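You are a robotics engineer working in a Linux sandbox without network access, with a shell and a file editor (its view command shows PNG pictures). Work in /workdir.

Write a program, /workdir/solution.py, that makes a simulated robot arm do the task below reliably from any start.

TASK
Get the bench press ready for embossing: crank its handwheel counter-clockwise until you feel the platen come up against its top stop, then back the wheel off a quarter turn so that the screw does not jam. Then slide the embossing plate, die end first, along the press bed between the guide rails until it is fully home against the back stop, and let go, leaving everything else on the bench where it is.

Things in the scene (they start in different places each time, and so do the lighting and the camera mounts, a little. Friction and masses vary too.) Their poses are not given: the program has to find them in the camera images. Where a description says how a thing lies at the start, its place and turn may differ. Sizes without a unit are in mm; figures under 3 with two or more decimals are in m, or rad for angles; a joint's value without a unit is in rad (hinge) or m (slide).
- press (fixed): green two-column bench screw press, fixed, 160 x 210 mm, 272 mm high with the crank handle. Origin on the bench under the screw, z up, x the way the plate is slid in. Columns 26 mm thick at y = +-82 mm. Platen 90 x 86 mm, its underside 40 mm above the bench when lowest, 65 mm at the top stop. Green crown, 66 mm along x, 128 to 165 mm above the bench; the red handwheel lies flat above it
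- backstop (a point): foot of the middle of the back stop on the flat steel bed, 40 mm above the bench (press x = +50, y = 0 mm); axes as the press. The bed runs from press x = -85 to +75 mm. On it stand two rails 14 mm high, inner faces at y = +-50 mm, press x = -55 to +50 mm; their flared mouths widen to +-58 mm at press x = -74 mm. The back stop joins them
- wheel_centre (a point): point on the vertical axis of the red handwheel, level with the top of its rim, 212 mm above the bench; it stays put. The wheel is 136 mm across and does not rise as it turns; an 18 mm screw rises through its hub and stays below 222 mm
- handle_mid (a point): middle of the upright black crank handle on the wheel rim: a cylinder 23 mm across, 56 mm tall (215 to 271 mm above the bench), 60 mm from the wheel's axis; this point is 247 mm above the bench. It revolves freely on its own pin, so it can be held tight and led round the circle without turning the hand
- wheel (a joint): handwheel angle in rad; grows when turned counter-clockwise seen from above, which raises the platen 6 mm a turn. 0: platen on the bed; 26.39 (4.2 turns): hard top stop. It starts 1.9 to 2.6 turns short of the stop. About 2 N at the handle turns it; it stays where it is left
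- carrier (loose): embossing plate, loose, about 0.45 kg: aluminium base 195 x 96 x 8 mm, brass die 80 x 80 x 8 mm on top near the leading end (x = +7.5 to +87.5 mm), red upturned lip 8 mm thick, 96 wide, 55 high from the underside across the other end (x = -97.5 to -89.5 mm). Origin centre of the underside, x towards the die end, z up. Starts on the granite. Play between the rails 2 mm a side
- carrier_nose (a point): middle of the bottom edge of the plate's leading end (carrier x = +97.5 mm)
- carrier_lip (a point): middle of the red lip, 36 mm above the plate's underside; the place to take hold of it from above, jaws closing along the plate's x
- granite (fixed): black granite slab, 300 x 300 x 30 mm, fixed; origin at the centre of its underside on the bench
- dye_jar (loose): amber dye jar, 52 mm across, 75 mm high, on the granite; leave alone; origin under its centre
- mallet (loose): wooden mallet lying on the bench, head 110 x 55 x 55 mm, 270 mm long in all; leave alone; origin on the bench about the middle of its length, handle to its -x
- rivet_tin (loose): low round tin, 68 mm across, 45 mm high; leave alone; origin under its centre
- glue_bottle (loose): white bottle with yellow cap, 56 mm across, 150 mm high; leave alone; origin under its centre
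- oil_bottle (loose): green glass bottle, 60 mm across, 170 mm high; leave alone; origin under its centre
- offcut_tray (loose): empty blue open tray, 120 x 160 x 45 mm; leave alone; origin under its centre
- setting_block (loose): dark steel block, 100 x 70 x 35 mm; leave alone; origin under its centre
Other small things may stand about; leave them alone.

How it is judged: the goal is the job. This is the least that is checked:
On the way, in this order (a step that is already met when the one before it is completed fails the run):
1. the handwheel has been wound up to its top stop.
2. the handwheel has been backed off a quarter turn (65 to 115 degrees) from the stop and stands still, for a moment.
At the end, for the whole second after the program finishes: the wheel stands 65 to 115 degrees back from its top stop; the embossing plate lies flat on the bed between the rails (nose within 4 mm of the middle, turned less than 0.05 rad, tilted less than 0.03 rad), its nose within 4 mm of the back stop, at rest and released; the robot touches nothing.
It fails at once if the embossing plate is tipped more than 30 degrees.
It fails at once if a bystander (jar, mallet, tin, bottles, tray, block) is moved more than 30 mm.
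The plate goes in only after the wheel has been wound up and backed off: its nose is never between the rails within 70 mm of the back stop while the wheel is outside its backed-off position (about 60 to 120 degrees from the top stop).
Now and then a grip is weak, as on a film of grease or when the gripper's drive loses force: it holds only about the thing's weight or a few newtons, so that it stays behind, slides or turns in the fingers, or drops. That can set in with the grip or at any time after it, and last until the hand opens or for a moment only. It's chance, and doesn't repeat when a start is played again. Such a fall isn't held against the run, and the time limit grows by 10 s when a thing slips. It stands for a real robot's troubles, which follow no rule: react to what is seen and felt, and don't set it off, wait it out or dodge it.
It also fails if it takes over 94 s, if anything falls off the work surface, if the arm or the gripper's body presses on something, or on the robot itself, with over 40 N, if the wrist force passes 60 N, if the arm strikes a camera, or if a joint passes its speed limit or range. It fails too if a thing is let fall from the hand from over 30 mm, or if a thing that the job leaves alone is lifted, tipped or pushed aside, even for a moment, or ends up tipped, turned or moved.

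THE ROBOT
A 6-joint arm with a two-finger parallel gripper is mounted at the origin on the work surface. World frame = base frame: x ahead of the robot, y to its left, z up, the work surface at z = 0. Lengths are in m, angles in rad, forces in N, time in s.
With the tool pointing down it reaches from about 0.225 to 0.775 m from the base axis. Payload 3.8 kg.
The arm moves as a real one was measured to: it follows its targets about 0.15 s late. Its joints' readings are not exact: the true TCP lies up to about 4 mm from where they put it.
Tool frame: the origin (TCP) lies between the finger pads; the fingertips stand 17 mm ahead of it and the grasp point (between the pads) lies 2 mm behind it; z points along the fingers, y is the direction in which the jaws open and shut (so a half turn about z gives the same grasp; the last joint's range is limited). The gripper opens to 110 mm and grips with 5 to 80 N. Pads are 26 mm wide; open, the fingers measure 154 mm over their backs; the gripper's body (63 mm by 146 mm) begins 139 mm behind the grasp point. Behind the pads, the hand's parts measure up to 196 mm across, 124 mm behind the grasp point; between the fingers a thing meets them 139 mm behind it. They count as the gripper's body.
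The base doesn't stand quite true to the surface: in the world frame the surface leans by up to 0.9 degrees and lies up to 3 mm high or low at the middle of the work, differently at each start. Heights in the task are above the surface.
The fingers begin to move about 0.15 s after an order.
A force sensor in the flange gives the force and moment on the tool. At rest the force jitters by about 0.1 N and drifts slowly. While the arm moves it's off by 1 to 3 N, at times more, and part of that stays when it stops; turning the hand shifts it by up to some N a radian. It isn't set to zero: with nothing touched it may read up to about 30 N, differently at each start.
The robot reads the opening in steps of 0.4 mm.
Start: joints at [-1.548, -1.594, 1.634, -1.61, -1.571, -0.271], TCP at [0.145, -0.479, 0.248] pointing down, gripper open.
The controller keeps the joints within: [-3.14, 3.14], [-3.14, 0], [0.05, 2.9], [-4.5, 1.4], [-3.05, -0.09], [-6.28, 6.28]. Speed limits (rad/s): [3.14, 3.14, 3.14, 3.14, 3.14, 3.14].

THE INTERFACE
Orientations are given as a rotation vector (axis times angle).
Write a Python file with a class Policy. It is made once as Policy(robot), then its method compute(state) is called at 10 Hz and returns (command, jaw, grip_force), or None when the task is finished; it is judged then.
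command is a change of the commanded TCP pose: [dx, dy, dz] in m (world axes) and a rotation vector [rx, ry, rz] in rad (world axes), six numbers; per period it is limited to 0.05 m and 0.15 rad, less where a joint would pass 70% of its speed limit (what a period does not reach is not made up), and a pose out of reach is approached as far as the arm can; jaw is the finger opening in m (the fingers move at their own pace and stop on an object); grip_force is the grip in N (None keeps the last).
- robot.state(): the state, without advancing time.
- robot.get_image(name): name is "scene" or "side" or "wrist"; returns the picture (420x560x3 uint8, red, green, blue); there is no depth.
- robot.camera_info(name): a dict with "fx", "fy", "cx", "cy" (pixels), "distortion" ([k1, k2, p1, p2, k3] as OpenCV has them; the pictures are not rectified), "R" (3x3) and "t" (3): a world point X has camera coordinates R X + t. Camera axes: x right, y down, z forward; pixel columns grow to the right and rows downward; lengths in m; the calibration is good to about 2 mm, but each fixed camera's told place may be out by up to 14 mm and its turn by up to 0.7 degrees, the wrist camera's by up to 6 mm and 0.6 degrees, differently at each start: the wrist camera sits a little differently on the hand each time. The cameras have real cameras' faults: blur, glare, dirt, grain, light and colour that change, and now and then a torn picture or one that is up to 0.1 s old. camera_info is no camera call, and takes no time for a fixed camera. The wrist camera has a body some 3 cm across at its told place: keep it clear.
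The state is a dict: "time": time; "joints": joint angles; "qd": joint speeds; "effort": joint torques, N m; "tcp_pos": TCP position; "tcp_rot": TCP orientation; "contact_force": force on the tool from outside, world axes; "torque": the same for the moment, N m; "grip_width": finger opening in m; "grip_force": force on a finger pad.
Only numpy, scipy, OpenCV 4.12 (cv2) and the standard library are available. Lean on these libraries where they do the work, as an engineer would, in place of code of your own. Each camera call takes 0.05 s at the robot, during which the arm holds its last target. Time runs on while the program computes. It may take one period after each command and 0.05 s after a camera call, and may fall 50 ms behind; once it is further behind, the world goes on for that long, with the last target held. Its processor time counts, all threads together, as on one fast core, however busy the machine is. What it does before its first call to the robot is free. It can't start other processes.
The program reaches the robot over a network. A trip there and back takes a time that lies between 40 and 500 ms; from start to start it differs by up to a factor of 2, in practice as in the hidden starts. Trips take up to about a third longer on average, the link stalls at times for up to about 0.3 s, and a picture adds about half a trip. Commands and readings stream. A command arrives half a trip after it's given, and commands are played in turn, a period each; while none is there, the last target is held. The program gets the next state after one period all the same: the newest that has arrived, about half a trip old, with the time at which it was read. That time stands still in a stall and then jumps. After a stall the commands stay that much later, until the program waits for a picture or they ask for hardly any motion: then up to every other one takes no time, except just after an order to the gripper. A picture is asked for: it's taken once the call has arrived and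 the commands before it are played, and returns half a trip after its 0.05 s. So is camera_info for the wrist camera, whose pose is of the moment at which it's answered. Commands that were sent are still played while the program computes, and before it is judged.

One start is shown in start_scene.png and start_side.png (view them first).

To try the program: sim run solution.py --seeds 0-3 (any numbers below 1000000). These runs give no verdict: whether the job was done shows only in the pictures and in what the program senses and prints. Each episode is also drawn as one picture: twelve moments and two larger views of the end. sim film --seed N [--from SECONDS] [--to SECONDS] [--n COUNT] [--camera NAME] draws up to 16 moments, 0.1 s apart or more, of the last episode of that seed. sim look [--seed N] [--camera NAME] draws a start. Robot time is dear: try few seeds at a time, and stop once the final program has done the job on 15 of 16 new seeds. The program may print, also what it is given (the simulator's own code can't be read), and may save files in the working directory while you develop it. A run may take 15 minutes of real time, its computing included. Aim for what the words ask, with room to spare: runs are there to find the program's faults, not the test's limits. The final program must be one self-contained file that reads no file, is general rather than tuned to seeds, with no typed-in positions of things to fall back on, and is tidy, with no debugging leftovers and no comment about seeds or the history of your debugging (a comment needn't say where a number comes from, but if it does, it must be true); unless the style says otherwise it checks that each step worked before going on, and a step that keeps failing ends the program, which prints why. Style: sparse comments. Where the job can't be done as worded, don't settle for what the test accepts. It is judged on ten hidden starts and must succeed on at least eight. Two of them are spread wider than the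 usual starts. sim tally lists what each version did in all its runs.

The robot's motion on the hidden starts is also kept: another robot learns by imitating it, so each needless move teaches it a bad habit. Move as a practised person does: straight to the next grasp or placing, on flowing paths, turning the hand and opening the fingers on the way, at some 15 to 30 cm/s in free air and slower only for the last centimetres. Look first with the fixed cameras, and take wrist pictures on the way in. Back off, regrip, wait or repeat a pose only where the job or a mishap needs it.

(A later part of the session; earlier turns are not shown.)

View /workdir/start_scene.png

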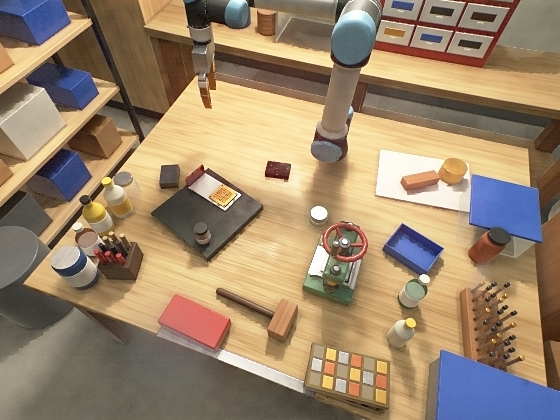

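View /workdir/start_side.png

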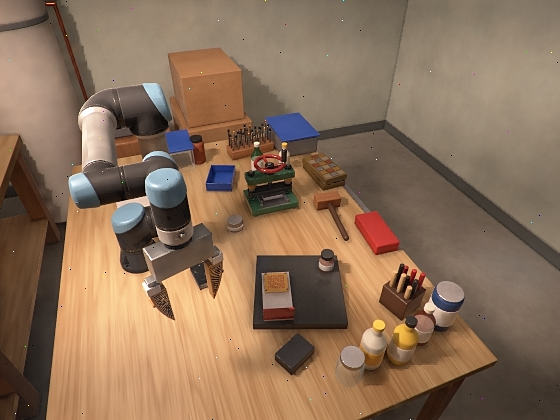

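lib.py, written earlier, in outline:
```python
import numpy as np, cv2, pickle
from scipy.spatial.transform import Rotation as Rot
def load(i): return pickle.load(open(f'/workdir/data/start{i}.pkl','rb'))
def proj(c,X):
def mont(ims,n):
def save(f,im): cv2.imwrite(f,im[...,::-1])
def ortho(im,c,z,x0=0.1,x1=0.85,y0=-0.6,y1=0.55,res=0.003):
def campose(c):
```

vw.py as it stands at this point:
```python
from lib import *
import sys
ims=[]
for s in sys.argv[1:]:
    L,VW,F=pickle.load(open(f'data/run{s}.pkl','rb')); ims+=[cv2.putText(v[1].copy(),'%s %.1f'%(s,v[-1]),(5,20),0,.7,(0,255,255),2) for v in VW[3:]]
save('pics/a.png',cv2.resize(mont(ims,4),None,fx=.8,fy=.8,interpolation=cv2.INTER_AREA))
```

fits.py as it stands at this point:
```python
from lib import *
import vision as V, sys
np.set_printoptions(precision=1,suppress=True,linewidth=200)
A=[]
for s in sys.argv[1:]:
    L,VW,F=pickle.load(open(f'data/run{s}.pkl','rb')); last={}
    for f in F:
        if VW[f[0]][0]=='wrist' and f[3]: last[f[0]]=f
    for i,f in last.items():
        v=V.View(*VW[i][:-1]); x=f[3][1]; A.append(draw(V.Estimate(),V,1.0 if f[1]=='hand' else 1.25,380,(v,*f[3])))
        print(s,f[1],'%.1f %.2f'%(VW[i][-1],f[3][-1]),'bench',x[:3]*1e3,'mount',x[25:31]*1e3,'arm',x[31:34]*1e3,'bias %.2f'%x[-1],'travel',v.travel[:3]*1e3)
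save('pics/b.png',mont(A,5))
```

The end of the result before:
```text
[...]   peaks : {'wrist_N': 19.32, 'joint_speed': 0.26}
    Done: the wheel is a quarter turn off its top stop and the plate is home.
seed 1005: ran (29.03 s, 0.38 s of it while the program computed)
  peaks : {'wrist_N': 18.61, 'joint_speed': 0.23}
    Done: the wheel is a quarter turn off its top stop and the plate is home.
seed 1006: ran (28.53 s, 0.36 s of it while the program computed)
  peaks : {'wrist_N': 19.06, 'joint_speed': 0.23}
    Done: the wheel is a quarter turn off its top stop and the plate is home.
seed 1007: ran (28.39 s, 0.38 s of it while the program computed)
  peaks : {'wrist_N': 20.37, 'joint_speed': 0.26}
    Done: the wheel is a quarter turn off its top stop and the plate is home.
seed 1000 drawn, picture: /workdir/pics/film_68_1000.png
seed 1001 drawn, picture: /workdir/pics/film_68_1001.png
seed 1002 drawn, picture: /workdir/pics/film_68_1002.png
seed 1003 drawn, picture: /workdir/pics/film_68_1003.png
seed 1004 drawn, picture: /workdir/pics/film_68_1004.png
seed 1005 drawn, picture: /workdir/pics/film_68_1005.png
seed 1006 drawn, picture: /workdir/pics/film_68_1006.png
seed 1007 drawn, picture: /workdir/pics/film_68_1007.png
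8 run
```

```bash
cd /workdir; sim run solution.py --seeds 1008-1015 | sed 's/(forces smoothed.*limit)//' | grep -v -E "printed:|drawn"; cat > m8.py <<'E'
from lib import *
import glob
A=[];B=[]
for s in range(1000,1016):
    im=cv2.imread(sorted(glob.glob(f'pics/film_*_{s}.png'))[-1])[...,::-1]
    A.append(cv2.putText(cv2.resize(im[675:,:600],None,fx=.75,fy=.75,interpolation=cv2.INTER_AREA),str(s),(370,20),0,.7,(0,255,255),2))
    g=[cv2.cvtColor(k.copy(),cv2.COLOR_RGB2GRAY).astype(np.float32)[50:210,50:270] for k in (im[:225,:300],im[450:675,900:])]; g=[(k*140/np.median(k)).clip(0,255) for k in g]
    B.append(cv2.putText(cv2.resize(np.dstack([g[0],g[1],g[1]]).astype(np.uint8),None,fx=2.2,fy=2.2,interpolation=cv2.INTER_CUBIC),str(s),(5,20),0,.7,(255,255,0),2))
save('pics/a.png',mont(A,4));save('pics/b.png',mont(B,4))
E
python3 m8.py
```

View /workdir/pics/a.png

View /workdir/pics/b.png

```text
seed 1008: ran (27.77 s, 0.41 s of it while the program computed)
  peaks : {'wrist_N': 17.38, 'joint_speed': 0.26}
    Done: the wheel is a quarter turn off its top stop and the plate is home.
seed 1009: ran (27.77 s, 0.4 s of it while the program computed)
  peaks : {'wrist_N': 28.67, 'joint_speed': 0.26}
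    Done: the wheel is a quarter turn off its top stop and the plate is home.
seed 1010: ran (28.27 s, 0.39 s of it while the program computed)
  peaks : {'wrist_N': 15.54, 'joint_speed': 0.23}
    Done: the wheel is a quarter turn off its top stop and the plate is home.
seed 1011: ran (33.68 s, 1.27 s of it while the program computed)
  peaks : {'wrist_N': 27.1, 'joint_speed': 0.25}
    At 19.6 s, inserting the plate: the grip gave way (6.8 mm, 15 N)
    Done: the wheel is a quarter turn off its top stop and the plate is home.
seed 1012: ran (29.46 s, 0.41 s of it while the program computed)
  peaks : {'wrist_N': 16.47, 'joint_speed': 0.23}
    Done: the wheel is a quarter turn off its top stop and the plate is home.
seed 1013: ran (28.32 s, 0.29 s of it while the program computed)
  peaks : {'wrist_N': 17.14, 'joint_speed': 0.23}
    Done: the wheel is a quarter turn off its top stop and the plate is home.
seed 1014: ran (27.57 s, 0.4 s of it while the program computed)
  peaks : {'wrist_N': 15.42, 'joint_speed': 0.25}
    Done: the wheel is a quarter turn off its top stop and the plate is home.
seed 1015: ran (27.97 s, 0.38 s of it while the program computed)
  peaks : {'wrist_N': 18.79, 'joint_speed': 0.26}
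    Done: the wheel is a quarter turn off its top stop and the plate is home.
8 run
```

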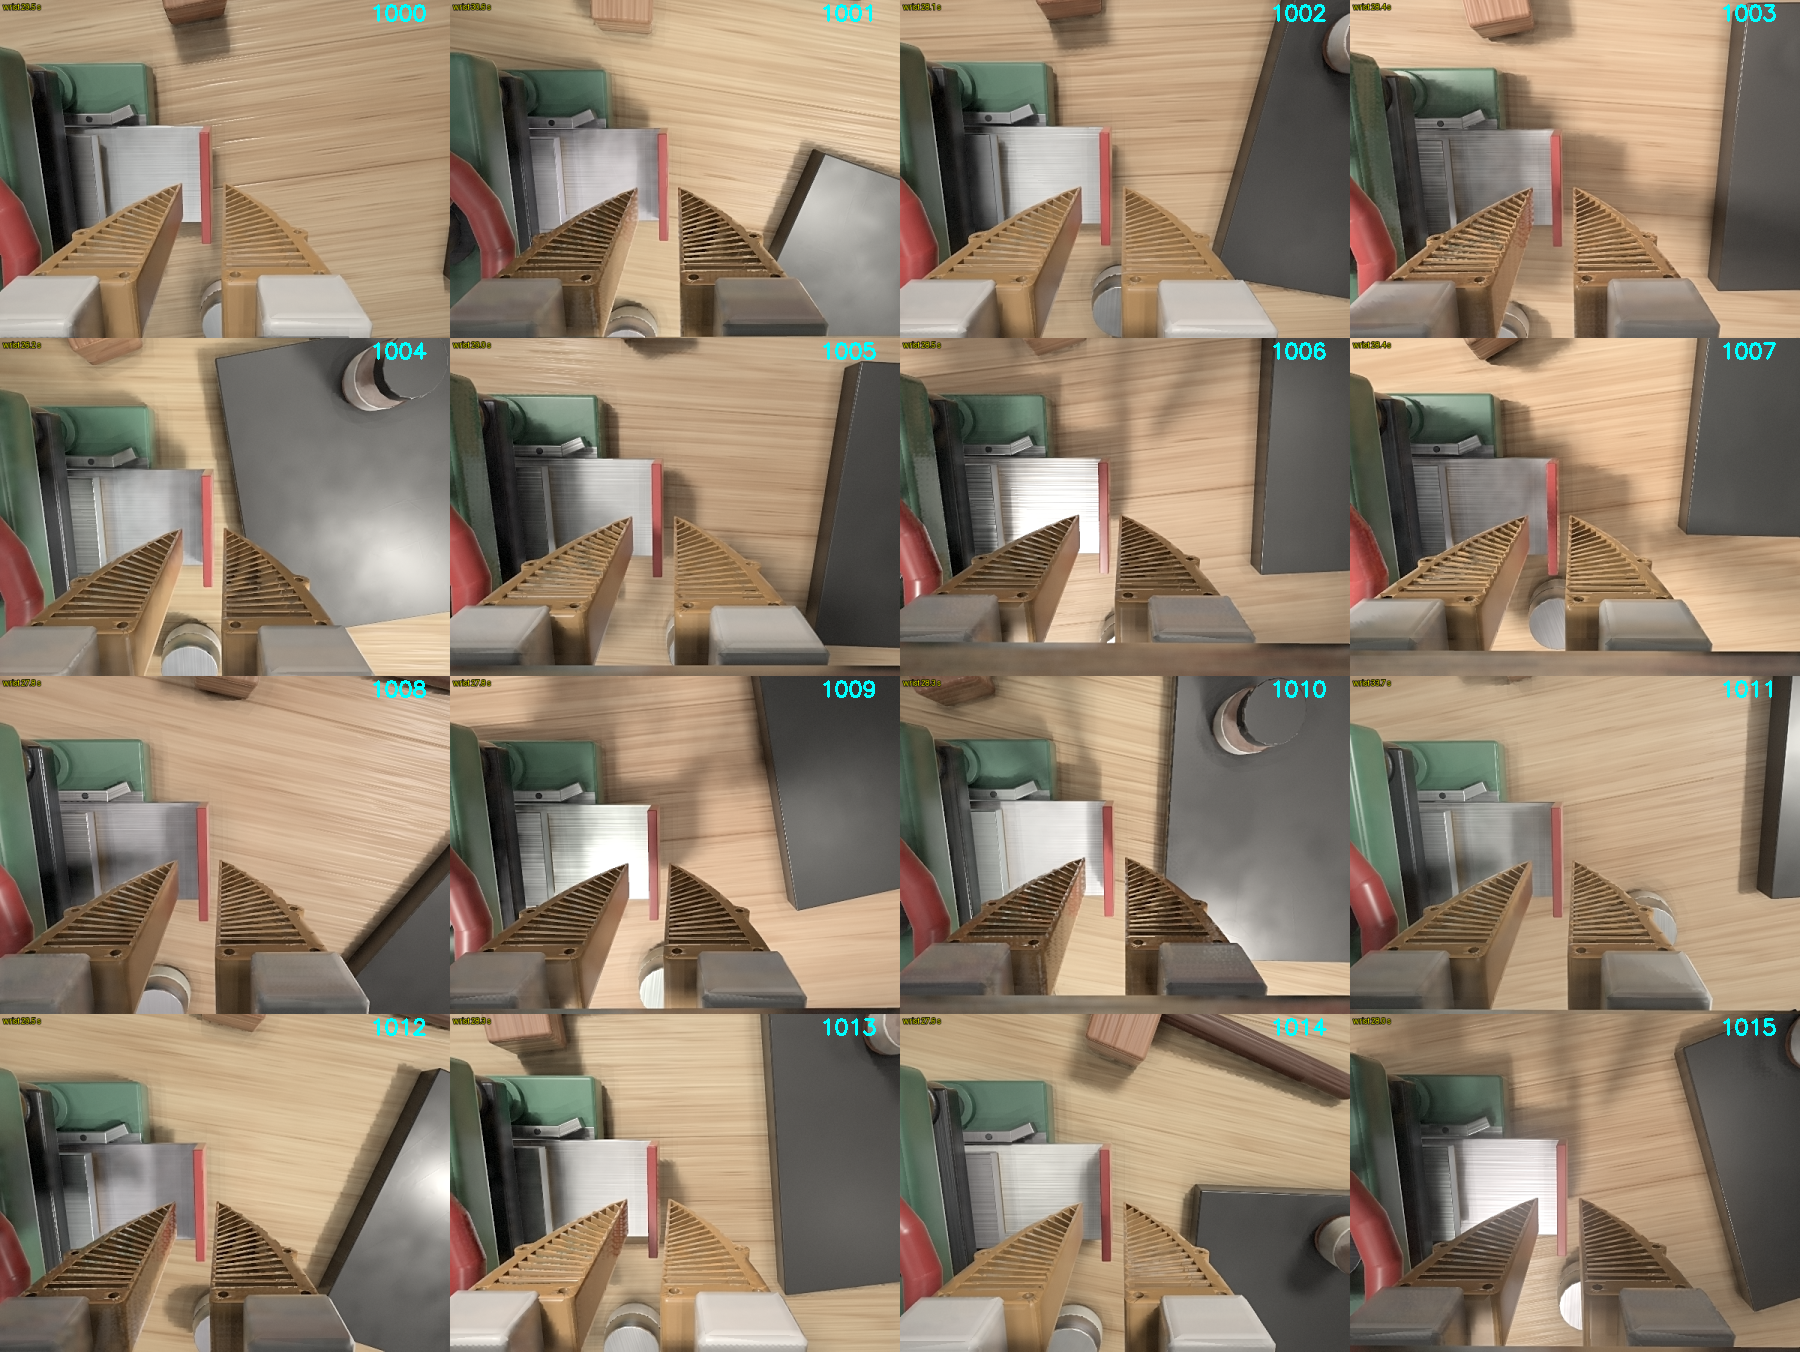

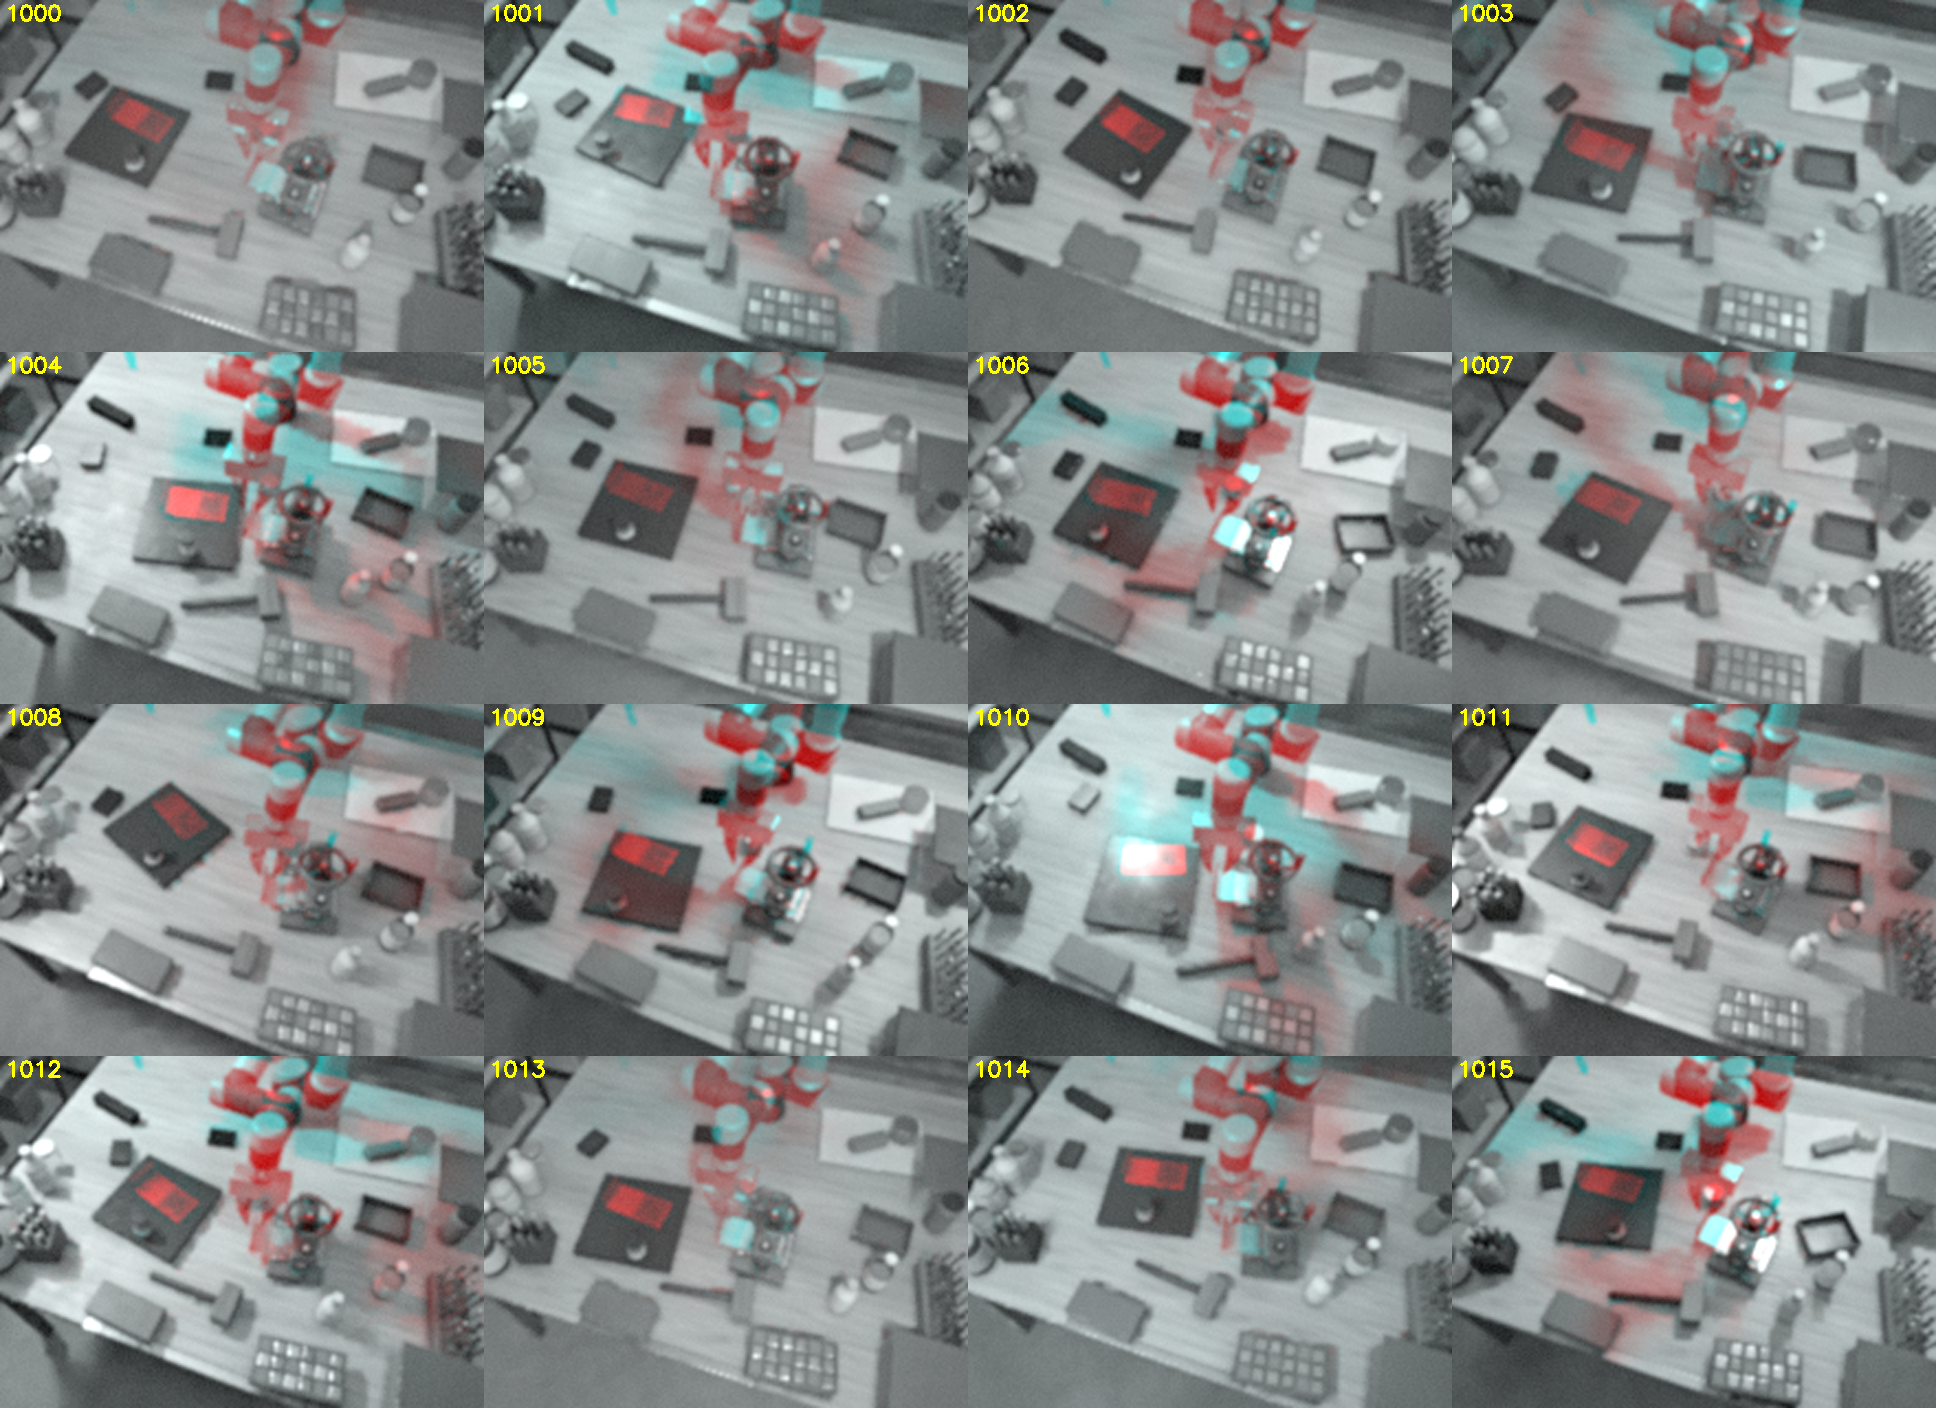

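```bash
cd /workdir; for s in $(seq 1000 1015); do sim film --seed $s --n 2 --camera side >/dev/null; done; python3 - <<'E'
from lib import *
import glob
B=[]
for s in range(1000,1016):
    im=cv2.imread(sorted(glob.glob(f'pics/part_*_{s}.png'))[-1],0).astype(np.float32); h=im.shape[0]; w=h*4//3
    g=[cv2.resize(im[:,k*w:(k+1)*w],(560,420))[150:330,170:400] for k in(0,1)]; g=[(k*140/np.median(k)).clip(0,255) for k in g]
    B.append(cv2.putText(cv2.resize(np.dstack([g[0],g[1],g[1]]).astype(np.uint8),None,fx=2,fy=2),str(s),(5,20),0,.7,(255,255,0),2))
print(im.shape);save('pics/b.png',mont(B,4))
E
cp $(sim film --seed 1011 --from 18.8 --to 24.3 --n 12 --camera side | awk '{print $2}') pics/a.png; sim tally | tail -8; grep -n -i -E "seed|DBG|pickle|workdir" solution.py
```

View /workdir/pics/b.png

View /workdir/pics/a.png

```text
(450, 1200)
version 16, dev.py: 1 runs, on seeds 11; peak wrist force 20 N, highest fall 0 mm, largest shift of a thing to be left alone 0 mm
version 17, dev.py: 1 runs, on seeds 12; peak wrist force 20 N, highest fall 0 mm, largest shift of a thing to be left alone 0 mm
version 18, dev.py: 1 runs, on seeds 13; peak wrist force 24 N, highest fall 8 mm, largest shift of a thing to be left alone 0 mm
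version 19, dev.py: 1 runs, on seeds 16; peak wrist force 18 N, highest fall 0 mm, largest shift of a thing to be left alone 0 mm
version 20, dev.py: 1 runs, on seeds 17; peak wrist force 16 N, highest fall 2 mm, largest shift of a thing to be left alone 0 mm
version 21, dev.py: 1 runs, on seeds 18; peak wrist force 28 N, highest fall 22 mm, largest shift of a thing to be left alone 0 mm
version 22, dev.py: 1 runs, on seeds 19; peak wrist force 17 N, highest fall 0 mm, largest shift of a thing to be left alone 0 mm
version 23, solution.py as it stands: 16 runs, on seeds 1000-1015; peak wrist force 29 N, highest fall 0 mm, largest shift of a thing to be left alone 0 mm
```

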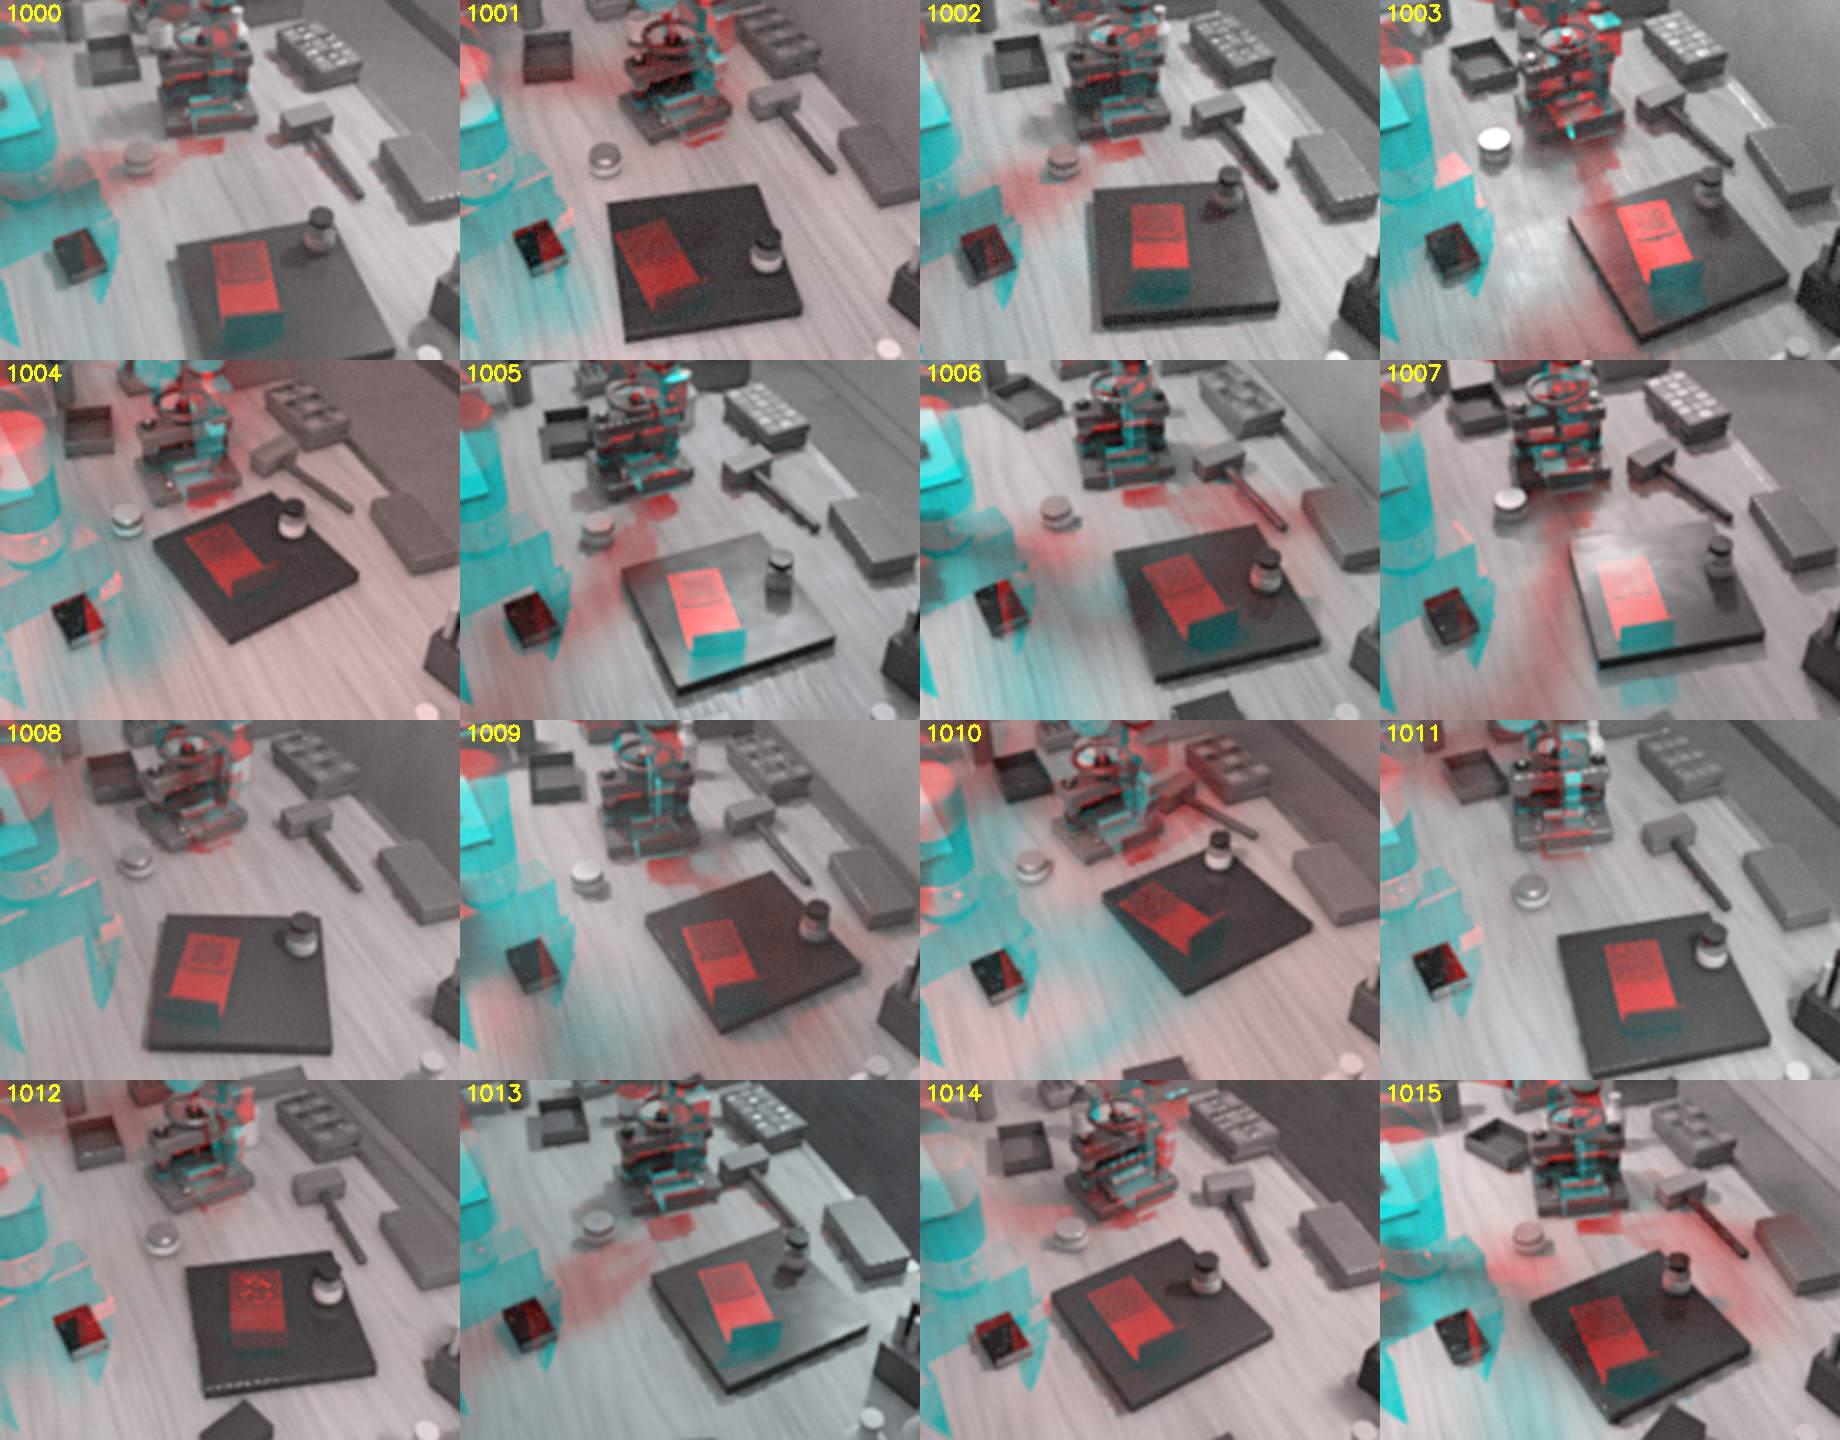

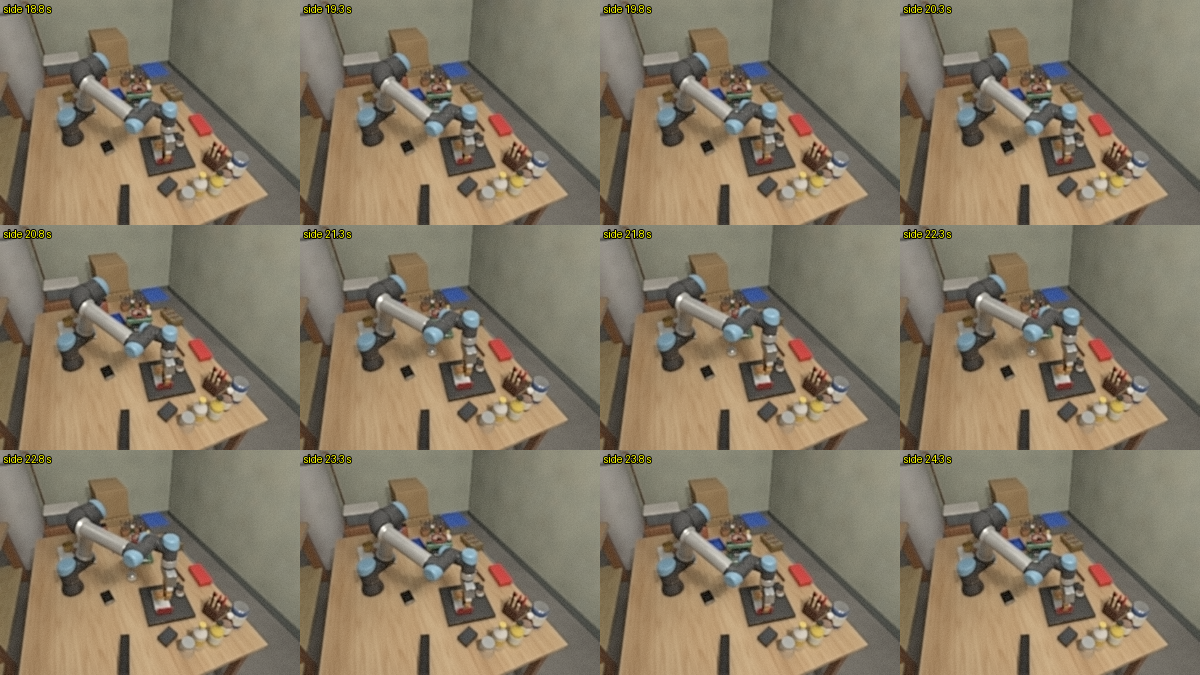

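```bash
cd /workdir; sim tally | head -17
```

```text
versions 1-11: 49 runs
version 12, dev.py: 1 runs, on seeds 8; peak wrist force 15 N, highest fall 2 mm, largest shift of a thing to be left alone 0 mm
version 13, dev.py: 1 runs, on seeds 9; peak wrist force 23 N, highest fall 0 mm, largest shift of a thing to be left alone 0 mm
version 14, dev.py: 1 runs, on seeds 10; peak wrist force 17 N, highest fall 0 mm, largest shift of a thing to be left alone 0 mm
version 15, dev.py: 1 runs, on seeds 10; peak wrist force 29 N, highest fall 0 mm, largest shift of a thing to be left alone 0 mm
version 16, dev.py: 1 runs, on seeds 11; peak wrist force 20 N, highest fall 0 mm, largest shift of a thing to be left alone 0 mm
version 17, dev.py: 1 runs, on seeds 12; peak wrist force 20 N, highest fall 0 mm, largest shift of a thing to be left alone 0 mm
version 18, dev.py: 1 runs, on seeds 13; peak wrist force 24 N, highest fall 8 mm, largest shift of a thing to be left alone 0 mm
version 19, dev.py: 1 runs, on seeds 16; peak wrist force 18 N, highest fall 0 mm, largest shift of a thing to be left alone 0 mm
version 20, dev.py: 1 runs, on seeds 17; peak wrist force 16 N, highest fall 2 mm, largest shift of a thing to be left alone 0 mm
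version 21, dev.py: 1 runs, on seeds 18; peak wrist force 28 N, highest fall 22 mm, largest shift of a thing to be left alone 0 mm
version 22, dev.py: 1 runs, on seeds 19; peak wrist force 17 N, highest fall 0 mm, largest shift of a thing to be left alone 0 mm
version 23, solution.py as it stands: 16 runs, on seeds 1000-1015; peak wrist force 29 N, highest fall 0 mm, largest shift of a thing to be left alone 0 mm
```

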